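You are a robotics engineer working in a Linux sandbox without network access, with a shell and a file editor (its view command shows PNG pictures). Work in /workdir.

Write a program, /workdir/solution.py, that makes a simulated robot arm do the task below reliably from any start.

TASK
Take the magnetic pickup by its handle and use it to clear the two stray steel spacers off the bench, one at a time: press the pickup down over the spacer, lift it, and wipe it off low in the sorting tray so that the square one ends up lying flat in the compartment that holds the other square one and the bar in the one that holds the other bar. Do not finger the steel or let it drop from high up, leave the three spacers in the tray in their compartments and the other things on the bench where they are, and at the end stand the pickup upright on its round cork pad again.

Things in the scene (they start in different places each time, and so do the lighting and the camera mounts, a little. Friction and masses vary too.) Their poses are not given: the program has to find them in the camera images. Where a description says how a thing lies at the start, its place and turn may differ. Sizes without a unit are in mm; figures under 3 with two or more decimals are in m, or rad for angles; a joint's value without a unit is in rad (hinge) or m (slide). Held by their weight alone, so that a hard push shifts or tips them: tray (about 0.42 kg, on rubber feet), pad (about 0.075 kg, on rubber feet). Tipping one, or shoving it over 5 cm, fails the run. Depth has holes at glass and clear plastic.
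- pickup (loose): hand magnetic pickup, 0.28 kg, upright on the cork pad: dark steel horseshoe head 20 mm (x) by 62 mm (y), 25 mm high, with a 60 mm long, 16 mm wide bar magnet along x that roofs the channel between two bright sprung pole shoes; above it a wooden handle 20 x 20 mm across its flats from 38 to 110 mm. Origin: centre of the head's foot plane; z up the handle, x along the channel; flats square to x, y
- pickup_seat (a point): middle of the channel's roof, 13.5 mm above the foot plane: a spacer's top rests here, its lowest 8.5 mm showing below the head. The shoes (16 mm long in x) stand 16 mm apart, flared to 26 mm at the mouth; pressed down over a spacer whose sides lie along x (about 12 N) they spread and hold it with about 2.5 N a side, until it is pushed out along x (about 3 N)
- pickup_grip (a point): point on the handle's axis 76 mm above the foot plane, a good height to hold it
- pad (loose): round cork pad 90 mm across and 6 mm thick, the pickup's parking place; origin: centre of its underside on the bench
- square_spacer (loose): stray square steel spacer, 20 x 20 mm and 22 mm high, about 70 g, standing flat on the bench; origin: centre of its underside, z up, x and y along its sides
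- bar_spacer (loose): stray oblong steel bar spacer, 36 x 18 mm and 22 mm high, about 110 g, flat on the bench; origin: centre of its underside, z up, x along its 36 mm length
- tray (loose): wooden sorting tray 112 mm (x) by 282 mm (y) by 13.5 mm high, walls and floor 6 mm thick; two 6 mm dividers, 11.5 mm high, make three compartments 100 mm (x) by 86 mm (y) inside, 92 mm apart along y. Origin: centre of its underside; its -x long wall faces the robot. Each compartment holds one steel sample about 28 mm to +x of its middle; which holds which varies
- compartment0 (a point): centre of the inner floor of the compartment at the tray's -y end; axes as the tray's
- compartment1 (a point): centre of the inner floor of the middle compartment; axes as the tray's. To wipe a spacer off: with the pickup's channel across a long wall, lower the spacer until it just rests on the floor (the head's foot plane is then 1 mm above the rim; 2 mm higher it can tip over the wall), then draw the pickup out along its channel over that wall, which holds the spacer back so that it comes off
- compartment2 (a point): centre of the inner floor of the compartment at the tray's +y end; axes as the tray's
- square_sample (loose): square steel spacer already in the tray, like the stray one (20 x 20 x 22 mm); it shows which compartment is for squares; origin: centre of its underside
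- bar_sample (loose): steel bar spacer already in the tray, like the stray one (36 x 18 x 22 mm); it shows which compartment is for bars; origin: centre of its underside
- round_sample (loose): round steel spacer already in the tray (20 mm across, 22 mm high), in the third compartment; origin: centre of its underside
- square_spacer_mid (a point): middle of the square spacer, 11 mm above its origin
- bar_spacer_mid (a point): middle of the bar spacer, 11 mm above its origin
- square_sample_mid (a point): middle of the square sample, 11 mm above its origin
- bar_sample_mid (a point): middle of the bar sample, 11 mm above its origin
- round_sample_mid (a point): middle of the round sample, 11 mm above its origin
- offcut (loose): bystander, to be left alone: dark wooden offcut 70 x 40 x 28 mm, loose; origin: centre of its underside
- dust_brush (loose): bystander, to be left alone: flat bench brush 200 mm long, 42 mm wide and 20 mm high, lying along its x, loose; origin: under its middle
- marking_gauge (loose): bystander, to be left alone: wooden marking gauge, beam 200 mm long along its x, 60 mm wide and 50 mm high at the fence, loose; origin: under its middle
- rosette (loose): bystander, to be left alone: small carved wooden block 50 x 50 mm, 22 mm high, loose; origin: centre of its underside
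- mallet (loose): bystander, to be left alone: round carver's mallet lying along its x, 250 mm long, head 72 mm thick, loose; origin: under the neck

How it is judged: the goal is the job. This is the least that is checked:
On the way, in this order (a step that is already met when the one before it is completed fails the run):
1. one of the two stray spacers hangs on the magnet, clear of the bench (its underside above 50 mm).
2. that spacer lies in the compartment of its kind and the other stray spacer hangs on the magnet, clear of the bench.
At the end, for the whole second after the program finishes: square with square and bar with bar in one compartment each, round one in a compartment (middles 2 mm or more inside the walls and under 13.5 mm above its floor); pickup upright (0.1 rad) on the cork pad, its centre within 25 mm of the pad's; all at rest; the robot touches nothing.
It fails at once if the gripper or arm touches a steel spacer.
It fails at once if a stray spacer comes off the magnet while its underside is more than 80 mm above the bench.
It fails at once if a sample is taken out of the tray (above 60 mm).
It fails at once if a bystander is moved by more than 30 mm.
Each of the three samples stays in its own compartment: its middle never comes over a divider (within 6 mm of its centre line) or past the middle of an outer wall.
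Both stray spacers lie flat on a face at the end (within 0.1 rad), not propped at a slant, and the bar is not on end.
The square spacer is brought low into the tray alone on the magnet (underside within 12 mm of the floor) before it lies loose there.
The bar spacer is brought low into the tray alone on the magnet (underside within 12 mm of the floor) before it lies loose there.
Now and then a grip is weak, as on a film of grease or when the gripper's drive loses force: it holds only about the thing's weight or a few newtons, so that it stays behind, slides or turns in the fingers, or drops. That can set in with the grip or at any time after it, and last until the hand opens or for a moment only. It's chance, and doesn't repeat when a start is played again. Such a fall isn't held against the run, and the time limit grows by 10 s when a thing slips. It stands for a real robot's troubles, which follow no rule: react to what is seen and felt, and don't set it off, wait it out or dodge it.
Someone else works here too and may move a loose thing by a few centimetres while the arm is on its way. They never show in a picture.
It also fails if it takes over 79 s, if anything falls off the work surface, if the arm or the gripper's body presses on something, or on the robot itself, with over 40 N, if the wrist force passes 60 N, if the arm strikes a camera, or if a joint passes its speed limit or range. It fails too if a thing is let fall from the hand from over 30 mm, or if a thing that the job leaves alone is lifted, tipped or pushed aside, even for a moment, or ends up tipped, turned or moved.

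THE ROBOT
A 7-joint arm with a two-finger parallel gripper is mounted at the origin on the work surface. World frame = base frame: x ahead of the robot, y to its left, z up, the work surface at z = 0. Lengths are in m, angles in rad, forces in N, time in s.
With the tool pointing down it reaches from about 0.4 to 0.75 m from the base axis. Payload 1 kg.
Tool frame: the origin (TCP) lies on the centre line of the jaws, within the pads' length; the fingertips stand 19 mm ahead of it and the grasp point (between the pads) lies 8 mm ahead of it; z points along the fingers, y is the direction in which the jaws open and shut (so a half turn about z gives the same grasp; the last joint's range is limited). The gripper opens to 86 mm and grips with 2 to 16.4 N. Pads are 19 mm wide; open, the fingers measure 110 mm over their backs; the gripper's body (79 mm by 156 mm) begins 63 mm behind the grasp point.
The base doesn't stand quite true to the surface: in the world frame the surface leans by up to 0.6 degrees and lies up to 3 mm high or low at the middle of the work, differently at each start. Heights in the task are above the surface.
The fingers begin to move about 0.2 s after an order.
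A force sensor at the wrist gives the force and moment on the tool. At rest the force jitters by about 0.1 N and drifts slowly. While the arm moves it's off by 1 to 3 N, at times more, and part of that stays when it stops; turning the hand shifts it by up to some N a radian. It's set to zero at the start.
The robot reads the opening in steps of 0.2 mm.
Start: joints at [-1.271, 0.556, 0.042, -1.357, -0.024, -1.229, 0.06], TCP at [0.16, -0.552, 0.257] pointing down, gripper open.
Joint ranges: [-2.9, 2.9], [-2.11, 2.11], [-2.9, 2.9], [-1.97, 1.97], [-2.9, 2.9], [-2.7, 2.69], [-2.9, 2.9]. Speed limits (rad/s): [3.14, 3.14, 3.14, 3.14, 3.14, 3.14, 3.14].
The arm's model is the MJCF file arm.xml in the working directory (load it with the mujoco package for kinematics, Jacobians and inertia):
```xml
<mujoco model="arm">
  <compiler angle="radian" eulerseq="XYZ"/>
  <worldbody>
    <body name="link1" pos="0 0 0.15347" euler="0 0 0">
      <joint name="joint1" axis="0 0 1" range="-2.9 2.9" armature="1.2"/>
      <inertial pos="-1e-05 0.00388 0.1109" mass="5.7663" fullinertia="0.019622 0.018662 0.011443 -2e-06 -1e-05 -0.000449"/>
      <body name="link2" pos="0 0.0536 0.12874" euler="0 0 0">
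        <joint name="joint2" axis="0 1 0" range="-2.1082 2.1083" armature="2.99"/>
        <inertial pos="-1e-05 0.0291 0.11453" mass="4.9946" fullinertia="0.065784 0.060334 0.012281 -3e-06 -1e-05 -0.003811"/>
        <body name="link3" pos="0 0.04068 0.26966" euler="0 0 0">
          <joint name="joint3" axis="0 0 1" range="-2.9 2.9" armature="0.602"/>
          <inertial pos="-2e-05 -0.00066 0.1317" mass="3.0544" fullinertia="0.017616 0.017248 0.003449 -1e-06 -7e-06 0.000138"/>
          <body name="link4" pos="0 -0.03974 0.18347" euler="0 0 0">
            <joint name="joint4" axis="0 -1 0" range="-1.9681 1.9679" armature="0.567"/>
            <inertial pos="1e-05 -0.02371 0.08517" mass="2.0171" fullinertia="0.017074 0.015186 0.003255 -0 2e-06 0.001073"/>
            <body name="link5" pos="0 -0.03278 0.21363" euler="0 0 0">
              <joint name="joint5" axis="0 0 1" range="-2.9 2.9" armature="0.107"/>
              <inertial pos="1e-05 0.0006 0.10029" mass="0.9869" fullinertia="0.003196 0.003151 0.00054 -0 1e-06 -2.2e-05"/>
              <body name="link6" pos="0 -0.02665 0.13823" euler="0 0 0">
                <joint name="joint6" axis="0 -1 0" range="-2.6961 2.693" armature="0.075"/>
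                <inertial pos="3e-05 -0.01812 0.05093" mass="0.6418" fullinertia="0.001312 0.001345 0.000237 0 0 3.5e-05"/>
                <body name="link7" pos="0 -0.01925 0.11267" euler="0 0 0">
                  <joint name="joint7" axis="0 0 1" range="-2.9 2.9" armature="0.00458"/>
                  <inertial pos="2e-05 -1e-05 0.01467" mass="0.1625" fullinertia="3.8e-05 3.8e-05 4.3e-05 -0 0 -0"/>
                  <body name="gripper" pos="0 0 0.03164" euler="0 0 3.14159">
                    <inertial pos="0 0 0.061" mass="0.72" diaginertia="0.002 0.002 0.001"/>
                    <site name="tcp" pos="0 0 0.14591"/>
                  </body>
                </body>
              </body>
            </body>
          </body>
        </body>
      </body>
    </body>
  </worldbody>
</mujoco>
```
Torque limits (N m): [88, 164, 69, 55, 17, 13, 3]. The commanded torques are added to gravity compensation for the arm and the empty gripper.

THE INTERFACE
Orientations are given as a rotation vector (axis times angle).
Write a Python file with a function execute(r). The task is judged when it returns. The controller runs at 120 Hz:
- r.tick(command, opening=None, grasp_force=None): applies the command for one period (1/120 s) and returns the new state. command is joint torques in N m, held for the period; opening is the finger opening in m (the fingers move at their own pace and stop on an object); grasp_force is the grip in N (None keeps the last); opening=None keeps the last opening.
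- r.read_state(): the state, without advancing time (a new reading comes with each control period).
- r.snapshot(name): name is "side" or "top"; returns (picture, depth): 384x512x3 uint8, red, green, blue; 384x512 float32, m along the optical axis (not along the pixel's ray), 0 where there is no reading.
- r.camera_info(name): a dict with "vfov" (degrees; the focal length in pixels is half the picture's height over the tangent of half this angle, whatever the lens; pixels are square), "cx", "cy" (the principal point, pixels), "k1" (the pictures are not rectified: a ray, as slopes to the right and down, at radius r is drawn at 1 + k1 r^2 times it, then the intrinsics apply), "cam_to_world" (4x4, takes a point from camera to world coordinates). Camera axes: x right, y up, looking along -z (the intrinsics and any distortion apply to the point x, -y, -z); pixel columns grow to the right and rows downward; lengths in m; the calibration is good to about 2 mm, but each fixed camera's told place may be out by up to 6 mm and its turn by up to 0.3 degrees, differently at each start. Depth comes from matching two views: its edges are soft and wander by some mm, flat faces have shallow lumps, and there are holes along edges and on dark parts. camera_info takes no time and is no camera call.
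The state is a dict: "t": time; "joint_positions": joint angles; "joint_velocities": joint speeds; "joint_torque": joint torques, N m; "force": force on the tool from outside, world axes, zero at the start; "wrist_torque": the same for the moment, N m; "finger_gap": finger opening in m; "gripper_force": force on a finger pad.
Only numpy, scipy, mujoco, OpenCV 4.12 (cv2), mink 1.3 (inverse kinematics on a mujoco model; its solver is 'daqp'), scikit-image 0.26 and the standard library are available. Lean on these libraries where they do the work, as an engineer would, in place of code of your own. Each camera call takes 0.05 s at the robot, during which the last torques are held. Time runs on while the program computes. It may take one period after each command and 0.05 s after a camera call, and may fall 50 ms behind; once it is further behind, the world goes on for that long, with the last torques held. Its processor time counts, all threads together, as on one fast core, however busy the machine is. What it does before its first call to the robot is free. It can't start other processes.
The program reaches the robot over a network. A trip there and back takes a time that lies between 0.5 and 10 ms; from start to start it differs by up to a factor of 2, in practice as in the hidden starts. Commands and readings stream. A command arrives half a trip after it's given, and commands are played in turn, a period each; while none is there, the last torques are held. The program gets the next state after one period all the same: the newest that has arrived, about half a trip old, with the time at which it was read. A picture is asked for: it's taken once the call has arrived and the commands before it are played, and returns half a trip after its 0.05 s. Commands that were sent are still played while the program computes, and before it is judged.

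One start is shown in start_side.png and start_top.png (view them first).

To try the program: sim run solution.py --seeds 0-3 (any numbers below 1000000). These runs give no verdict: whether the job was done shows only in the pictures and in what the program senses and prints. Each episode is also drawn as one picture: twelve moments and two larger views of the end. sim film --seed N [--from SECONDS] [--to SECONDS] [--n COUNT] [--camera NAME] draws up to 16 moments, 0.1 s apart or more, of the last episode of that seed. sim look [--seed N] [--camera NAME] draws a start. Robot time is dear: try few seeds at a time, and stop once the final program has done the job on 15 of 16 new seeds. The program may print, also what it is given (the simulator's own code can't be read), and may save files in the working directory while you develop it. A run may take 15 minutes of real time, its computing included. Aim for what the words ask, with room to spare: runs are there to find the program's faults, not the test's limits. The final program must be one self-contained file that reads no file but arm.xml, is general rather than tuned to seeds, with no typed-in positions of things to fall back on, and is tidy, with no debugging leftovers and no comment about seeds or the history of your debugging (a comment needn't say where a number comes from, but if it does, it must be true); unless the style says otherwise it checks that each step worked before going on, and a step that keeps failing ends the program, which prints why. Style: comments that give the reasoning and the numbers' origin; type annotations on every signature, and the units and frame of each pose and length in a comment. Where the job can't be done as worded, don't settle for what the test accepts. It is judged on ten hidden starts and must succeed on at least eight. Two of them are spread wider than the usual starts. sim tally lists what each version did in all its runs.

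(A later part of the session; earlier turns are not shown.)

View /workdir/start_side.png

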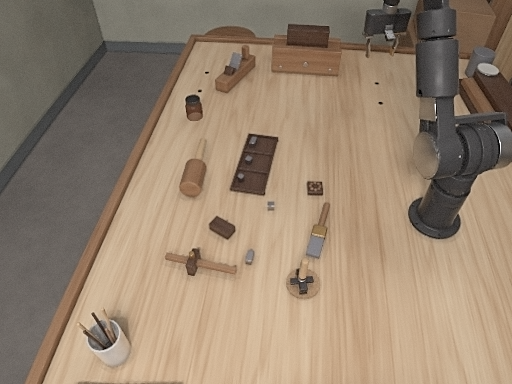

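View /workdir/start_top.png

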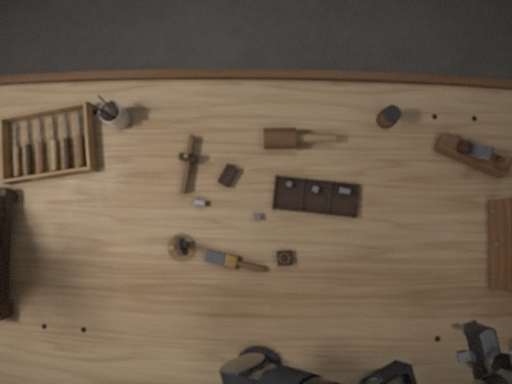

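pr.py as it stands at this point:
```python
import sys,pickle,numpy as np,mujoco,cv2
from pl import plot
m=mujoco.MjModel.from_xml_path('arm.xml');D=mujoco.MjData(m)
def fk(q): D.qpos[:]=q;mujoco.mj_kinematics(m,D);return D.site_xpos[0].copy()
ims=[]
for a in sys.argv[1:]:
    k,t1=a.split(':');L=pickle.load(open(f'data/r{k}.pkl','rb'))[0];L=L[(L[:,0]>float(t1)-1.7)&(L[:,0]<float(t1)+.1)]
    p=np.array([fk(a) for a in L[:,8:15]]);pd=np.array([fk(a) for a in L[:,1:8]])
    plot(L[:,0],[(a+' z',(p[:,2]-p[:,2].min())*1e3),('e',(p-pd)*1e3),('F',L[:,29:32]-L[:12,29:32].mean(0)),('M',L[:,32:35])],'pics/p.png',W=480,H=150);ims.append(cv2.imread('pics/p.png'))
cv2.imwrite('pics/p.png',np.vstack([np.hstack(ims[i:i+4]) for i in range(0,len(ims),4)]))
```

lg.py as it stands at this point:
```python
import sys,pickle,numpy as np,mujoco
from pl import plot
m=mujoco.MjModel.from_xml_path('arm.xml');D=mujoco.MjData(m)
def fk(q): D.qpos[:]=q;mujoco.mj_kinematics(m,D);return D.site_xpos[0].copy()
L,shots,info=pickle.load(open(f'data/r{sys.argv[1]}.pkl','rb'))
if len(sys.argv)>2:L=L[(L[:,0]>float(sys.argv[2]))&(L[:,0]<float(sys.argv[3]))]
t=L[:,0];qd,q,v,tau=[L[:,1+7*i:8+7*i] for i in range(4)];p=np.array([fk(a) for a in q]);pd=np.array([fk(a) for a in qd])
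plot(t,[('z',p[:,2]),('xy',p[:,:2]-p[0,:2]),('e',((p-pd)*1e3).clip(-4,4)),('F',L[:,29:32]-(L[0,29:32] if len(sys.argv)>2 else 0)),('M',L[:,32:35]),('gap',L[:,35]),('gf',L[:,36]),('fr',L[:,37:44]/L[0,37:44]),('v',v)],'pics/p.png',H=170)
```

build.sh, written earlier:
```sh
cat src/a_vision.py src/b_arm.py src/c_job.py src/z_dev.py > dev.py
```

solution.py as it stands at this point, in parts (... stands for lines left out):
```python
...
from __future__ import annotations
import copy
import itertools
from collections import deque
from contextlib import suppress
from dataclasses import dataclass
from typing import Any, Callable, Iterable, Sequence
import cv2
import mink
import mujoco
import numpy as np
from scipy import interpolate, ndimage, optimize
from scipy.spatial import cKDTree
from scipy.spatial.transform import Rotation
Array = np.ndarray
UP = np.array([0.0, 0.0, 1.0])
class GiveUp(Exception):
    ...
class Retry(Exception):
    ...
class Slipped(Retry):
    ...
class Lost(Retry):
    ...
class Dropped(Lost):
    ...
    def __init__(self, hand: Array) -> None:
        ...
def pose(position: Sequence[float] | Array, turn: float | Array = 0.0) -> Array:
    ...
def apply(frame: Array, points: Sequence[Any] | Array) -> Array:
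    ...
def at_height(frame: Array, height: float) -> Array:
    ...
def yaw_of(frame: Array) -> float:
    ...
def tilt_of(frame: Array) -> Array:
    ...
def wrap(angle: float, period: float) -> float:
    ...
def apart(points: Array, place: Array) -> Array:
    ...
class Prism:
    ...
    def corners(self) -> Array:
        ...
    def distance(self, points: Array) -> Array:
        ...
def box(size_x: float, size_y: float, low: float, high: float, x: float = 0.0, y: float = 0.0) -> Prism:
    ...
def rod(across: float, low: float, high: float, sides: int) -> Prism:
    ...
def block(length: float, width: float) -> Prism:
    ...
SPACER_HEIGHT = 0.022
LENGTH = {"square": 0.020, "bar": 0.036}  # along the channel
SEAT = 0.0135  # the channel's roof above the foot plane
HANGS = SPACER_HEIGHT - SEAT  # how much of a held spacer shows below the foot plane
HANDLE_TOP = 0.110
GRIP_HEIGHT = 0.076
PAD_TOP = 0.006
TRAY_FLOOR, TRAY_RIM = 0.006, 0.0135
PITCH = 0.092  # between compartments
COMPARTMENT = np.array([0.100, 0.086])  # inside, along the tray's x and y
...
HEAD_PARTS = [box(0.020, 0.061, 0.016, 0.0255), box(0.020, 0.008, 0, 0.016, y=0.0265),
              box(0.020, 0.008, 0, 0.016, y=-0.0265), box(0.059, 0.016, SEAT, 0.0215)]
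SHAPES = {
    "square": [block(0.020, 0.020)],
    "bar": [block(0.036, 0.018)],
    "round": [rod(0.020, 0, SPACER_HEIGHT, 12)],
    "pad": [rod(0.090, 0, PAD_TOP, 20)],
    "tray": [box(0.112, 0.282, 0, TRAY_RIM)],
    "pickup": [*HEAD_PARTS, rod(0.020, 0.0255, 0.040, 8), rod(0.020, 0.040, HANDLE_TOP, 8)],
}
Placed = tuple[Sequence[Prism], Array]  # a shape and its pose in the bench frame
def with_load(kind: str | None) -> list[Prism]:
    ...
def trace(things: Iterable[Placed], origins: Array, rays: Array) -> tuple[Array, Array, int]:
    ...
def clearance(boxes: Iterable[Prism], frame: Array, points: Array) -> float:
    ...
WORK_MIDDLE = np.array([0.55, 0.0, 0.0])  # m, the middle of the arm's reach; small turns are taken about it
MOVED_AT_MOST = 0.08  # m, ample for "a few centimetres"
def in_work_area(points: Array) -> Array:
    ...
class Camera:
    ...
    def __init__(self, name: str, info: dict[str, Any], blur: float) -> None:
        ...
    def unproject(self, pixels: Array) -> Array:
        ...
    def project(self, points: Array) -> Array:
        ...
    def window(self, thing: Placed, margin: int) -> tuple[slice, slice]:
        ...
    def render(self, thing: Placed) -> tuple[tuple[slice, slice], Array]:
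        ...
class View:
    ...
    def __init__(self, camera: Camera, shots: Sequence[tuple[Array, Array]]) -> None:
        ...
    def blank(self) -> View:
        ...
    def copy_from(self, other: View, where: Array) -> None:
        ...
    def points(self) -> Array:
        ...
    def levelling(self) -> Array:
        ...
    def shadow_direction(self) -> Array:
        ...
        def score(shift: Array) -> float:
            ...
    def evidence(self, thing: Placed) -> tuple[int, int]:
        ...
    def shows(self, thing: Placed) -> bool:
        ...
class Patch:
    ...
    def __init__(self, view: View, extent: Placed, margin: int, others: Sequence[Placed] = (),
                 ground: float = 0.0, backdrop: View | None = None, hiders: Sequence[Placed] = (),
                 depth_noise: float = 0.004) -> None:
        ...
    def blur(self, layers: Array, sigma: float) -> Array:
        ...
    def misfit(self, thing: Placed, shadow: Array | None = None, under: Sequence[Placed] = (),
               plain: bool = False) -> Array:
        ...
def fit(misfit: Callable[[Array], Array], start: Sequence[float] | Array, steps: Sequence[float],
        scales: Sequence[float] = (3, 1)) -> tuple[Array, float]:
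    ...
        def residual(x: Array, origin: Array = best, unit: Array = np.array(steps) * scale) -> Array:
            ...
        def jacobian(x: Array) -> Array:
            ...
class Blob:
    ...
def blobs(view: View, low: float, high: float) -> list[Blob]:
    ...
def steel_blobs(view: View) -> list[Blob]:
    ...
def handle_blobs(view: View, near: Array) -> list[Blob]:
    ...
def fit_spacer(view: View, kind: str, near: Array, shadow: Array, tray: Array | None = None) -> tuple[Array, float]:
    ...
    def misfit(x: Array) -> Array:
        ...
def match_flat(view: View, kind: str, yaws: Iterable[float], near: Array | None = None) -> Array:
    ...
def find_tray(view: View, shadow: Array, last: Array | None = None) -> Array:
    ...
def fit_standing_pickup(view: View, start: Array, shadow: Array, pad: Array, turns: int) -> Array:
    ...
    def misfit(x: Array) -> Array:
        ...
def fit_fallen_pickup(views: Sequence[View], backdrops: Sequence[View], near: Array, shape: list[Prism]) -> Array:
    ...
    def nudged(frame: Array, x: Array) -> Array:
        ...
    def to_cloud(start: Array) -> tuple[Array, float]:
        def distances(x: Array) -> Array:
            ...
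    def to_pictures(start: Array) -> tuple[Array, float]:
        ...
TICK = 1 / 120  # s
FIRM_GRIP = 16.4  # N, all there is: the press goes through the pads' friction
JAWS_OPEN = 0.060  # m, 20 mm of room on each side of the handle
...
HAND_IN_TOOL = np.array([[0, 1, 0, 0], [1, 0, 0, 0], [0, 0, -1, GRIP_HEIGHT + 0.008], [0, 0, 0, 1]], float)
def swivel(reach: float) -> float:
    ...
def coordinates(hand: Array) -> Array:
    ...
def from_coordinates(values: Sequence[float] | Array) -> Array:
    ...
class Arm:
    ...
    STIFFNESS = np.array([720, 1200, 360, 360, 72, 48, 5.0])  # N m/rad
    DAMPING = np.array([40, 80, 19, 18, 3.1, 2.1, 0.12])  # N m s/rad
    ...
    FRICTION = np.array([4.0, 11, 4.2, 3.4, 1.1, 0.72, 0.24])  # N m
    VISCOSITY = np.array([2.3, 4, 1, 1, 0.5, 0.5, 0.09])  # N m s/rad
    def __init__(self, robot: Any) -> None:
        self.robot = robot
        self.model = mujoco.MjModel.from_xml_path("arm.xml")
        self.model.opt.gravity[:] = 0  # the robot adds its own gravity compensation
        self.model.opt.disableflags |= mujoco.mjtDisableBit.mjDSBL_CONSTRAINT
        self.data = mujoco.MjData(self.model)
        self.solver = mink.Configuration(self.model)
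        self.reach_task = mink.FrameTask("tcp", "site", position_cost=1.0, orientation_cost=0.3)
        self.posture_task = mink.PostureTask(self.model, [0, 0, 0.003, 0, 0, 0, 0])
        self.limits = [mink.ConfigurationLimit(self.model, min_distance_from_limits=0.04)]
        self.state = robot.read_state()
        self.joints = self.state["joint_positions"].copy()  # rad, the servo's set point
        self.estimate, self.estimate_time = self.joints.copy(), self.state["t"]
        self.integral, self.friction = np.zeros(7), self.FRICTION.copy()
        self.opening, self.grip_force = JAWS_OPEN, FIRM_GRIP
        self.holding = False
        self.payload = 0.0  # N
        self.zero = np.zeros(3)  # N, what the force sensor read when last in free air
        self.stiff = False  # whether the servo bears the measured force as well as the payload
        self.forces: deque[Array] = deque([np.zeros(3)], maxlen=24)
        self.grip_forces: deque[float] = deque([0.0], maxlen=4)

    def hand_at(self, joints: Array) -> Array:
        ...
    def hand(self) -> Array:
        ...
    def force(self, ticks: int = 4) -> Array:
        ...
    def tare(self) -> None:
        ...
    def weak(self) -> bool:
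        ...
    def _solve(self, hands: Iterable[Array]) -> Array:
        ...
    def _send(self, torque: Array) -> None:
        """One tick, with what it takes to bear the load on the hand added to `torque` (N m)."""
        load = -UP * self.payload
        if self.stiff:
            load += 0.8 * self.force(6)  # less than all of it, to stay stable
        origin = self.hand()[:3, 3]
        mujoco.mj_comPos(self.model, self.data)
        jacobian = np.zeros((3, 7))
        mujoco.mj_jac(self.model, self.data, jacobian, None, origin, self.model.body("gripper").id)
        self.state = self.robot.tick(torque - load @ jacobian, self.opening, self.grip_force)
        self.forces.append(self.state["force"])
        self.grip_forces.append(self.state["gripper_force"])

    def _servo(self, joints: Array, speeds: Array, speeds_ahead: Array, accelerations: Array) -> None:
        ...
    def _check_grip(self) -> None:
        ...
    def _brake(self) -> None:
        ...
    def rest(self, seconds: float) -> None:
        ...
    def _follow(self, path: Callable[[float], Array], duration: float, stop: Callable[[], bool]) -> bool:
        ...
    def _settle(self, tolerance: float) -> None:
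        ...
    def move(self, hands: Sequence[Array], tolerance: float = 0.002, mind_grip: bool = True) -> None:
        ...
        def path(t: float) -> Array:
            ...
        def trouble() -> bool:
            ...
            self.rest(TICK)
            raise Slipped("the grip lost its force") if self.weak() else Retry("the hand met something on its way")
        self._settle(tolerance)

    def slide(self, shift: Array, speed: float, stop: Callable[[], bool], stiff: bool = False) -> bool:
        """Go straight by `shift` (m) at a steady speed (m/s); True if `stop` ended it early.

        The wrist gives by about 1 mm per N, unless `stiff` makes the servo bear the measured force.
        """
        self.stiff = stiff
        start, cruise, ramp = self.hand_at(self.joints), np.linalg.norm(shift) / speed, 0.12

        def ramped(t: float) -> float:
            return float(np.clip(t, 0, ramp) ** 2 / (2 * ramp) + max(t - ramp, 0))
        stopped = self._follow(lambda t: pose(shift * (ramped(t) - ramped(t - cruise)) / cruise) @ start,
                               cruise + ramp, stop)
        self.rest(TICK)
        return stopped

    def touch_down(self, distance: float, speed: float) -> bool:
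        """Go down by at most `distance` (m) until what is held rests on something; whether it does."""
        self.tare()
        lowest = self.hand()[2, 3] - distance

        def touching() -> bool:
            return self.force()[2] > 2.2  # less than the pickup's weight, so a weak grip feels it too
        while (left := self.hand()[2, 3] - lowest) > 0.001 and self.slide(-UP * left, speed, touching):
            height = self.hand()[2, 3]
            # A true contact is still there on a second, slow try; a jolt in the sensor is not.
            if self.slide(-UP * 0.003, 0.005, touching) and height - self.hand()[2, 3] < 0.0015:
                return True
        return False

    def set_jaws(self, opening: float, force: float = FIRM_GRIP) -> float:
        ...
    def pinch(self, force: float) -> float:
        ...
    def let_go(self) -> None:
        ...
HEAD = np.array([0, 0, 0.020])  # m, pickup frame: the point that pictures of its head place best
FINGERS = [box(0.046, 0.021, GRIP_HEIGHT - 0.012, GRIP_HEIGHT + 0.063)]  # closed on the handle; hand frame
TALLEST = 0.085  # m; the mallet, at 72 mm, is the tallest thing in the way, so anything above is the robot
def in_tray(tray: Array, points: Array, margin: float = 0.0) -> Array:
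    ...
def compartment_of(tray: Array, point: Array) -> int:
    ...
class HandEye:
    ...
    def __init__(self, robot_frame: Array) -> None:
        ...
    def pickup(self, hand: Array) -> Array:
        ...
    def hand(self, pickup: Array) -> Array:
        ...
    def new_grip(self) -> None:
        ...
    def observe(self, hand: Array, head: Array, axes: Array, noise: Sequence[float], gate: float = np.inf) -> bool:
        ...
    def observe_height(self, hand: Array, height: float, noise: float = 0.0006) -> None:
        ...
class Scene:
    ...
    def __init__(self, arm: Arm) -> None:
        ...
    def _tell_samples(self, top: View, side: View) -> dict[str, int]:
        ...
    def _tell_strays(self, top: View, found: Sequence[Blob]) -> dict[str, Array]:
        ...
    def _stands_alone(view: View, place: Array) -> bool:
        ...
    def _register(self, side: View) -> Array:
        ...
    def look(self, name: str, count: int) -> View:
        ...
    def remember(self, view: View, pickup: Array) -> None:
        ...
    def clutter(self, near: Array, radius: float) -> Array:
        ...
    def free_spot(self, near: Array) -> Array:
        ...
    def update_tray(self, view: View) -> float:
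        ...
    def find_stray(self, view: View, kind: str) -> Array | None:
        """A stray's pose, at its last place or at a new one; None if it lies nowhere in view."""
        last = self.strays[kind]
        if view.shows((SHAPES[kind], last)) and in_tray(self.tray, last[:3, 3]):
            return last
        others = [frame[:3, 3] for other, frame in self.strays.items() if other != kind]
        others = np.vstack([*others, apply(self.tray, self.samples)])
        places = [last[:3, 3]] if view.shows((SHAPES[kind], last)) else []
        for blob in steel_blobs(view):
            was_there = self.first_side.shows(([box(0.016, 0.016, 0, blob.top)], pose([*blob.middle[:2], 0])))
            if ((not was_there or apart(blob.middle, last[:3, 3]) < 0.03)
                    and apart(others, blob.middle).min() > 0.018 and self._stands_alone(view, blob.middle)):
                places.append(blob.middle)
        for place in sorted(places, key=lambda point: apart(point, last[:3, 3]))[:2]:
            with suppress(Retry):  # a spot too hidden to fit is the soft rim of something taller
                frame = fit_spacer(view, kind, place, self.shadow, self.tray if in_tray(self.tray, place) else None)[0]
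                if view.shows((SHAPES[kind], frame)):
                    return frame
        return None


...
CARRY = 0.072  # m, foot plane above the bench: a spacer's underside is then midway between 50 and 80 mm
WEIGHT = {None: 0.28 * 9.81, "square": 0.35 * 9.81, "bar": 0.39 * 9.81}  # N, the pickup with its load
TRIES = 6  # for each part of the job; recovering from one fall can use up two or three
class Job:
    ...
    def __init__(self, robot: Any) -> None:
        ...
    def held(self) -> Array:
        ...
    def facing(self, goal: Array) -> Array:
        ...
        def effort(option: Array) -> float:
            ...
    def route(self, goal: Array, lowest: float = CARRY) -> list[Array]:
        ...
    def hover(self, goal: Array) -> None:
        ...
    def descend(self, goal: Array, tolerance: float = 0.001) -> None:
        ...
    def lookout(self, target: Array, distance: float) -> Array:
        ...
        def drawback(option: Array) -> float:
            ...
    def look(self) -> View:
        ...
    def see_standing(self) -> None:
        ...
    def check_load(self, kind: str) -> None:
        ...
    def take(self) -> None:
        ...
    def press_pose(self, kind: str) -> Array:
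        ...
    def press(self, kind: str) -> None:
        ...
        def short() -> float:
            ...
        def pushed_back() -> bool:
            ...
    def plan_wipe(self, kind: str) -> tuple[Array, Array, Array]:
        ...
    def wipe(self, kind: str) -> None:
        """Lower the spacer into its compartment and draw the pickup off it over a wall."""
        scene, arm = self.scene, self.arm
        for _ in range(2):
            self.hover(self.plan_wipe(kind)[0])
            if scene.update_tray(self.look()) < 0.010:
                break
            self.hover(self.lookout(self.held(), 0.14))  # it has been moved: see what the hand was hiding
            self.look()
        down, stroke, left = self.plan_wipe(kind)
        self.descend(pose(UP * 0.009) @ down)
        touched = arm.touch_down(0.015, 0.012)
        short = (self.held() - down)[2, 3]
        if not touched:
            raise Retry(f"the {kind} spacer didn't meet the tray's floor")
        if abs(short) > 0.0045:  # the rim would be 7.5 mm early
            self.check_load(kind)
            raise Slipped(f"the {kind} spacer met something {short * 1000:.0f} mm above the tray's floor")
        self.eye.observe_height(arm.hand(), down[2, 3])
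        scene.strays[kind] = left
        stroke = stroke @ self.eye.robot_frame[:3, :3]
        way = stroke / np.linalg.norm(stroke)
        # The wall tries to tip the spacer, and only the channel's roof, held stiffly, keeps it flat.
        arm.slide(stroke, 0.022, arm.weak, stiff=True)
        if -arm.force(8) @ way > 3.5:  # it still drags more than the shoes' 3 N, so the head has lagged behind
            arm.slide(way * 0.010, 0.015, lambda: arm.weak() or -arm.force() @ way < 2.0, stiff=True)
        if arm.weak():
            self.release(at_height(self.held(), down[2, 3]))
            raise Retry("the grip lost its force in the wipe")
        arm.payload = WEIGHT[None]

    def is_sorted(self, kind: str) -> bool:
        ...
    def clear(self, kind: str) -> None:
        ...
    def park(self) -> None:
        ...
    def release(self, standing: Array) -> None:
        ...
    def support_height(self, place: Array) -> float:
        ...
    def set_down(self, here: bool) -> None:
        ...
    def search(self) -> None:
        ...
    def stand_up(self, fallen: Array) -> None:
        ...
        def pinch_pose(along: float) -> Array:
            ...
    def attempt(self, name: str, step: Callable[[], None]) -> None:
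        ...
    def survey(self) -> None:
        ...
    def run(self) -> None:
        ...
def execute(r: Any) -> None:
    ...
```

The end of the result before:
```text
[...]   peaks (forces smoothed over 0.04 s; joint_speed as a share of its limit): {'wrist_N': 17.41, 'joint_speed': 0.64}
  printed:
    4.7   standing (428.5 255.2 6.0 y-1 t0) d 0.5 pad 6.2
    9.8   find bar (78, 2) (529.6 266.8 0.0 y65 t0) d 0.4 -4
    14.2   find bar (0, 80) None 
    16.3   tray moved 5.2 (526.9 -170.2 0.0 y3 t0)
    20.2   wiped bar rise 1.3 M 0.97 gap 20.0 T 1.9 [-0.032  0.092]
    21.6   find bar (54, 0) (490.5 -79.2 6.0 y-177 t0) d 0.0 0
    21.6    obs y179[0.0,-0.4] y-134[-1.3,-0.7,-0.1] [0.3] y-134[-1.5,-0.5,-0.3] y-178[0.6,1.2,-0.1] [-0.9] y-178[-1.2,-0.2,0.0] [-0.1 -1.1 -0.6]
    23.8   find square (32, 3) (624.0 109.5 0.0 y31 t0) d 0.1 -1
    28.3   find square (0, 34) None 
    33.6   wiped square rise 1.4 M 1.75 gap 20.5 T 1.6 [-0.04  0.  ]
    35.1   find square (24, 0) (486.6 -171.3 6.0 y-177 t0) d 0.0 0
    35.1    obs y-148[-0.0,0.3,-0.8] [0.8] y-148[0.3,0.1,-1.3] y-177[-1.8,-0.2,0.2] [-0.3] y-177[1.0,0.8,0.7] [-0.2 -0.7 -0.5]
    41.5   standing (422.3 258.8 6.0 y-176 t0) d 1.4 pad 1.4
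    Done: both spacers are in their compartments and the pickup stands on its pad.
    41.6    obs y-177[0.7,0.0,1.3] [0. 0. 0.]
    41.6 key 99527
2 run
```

```bash
cd /workdir; python pr.py 86643:39.1 86643:23.2 99527:33.6 99527:20.2; python lg.py 99527 30.5 34; cp pics/p.png pics/p1.png;  python pr.py 86643:39.1 86643:23.2 99527:33.6 99527:20.2
```

View /workdir/pics/p.png

View /workdir/pics/p1.png

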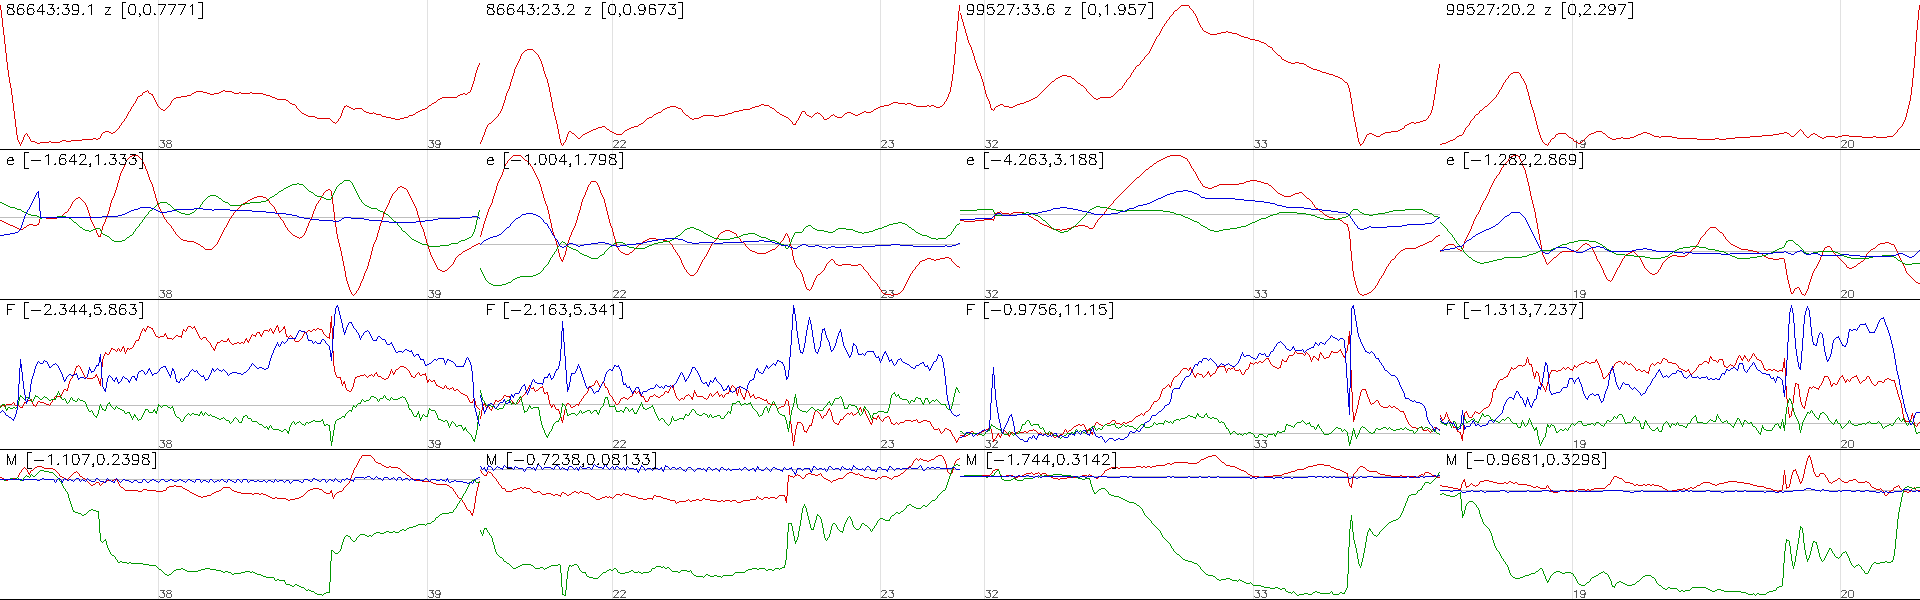

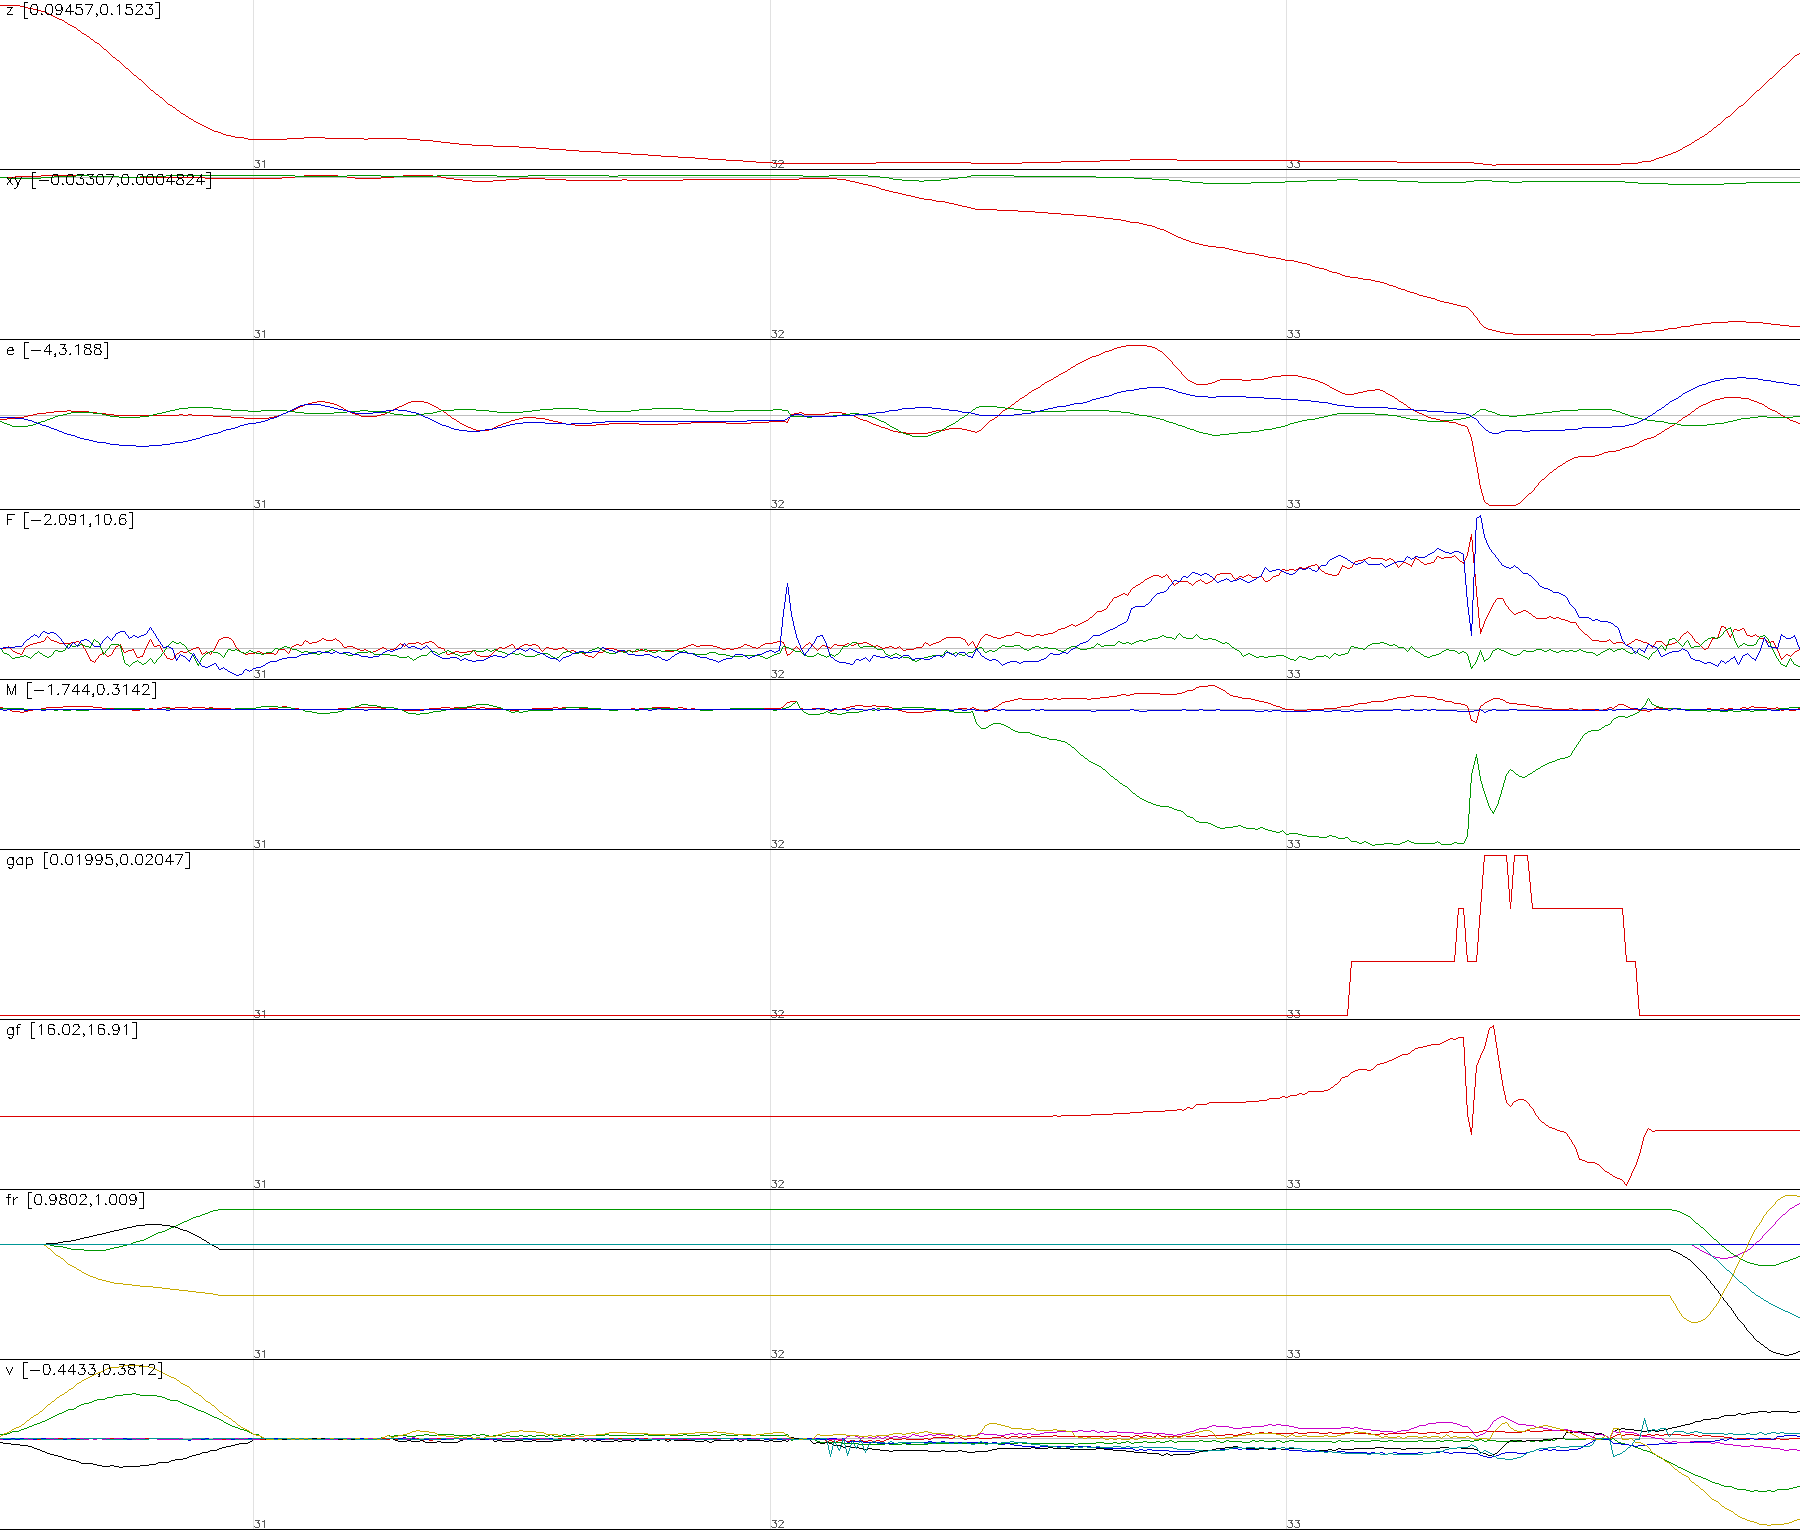

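```bash
cd /workdir; python - <<'E'
s=open('solution.py').read()
def rep(a,b):
    global s
    assert s.count(a)==1,(s.count(a),a);s=s.replace(a,b)
rep('''            height = self.hand()[2, 3]
            # A true contact is still there on a second, slow try; a jolt in the sensor is not.
            if self.slide(-UP * 0.003, 0.005, touching) and''','''            self.rest(0.08)
            height = self.hand()[2, 3]
            # A true contact builds up a steady force on a second, slow try; a jolt in the sensor doesn't.
            if self.slide(-UP * 0.004, 0.005, lambda: self.force(10)[2] > 2.4) and''')
rep('''            load += 0.8 * self.force(6)  # less than all of it, to stay stable
''','''            borne = 0.8 * self.force(6)  # less than all of it, to stay stable
            load += [borne[0], borne[1], max(borne[2], 3.0)]
''')
rep('''        self.stiff = False  # whether the servo bears the measured force as well as the payload
''','''        self.stiff = False  # see `slide`
''')
rep('''        The wrist gives by about 1 mm per N, unless `stiff` makes the servo bear the measured force.
''','''        The wrist gives by about 1 mm per N. With `stiff` the servo bears the measured force, so that it
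        gives less, and leans down with 3 N or more, so that what it holds stays on its support.
''')
rep("arm.slide(stroke, 0.022, arm.weak","arm.slide(stroke, 0.016, arm.weak")
rep('''            was_there = self.first_side.shows(([box(0.016, 0.016, 0, blob.top)], pose([*blob.middle[:2], 0])))
            if ((not was_there or apart''','''            shown, through = self.first_side.evidence(([box(0.020, 0.020, 0, blob.top)], pose([*blob.middle[:2], 0])))
            was_free = through > shown
            if ((was_free or apart''')
open('solution.py','w').write(s)
E
sh build.sh; sim run dev.py --seeds 4,9,21,25 | grep -E "seed|wiped|s, |Done|Stop|key|upset|Error"
```

```text
seed 4: ran (44.29 s, 3.75 s of it while the program computed)
    20.7   wiped bar rise 0.5 M 0.99 gap 20.0 T 2.6 [-0.032  0.092]
    34.9   wiped square rise 0.7 M 1.36 gap 20.0 T 2.1 [-0.04  0.  ]
    Done: both spacers are in their compartments and the pickup stands on its pad.
    43.0 key 99527
seed 9: ran (51.37 s, 4.1 s of it while the program computed)
  peaks (forces smoothed over 0.04 s; joint_speed as a share of its limit): {'wrist_N': 17.13, 'joint_speed': 0.67}; upsets: ['square_spacer was moved 22 mm at 4.3 s']
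    23.9   wiped square rise 1.0 M 1.66 gap 20.1 T 2.1 [-0.04  -0.092]
    40.6   wiped bar rise 0.3 M 0.90 gap 20.0 T 2.6 [-0.032  0.   ]
    Done: both spacers are in their compartments and the pickup stands on its pad.
    50.1 key 3075
seed 21: ran (46.68 s, 4.11 s of it while the program computed)
    21.9   wiped square rise 0.9 M 1.47 gap 20.0 T 2.1 [-0.     0.033]
    36.9   wiped bar rise 0.5 M 0.86 gap 20.0 T 2.6 [-0.032  0.092]
    Done: both spacers are in their compartments and the pickup stands on its pad.
    45.4 key 43636
seed 25: ran (52.03 s, 4.21 s of it while the program computed)
    24.1   wiped bar rise 0.3 M 0.88 gap 20.0 T 2.6 [-0.032  0.092]
    40.7   wiped square rise 0.2 M 0.99 gap 20.0 T 2.1 [-0.04  -0.065]
    Done: both spacers are in their compartments and the pickup stands on its pad.
    50.7 key 86643
seed 4 drawn, picture: /workdir/pics/film_39_4.png
seed 9 drawn, picture: /workdir/pics/film_39_9.png
seed 21 drawn, picture: /workdir/pics/film_39_21.png
seed 25 drawn, picture: /workdir/pics/film_39_25.png
```

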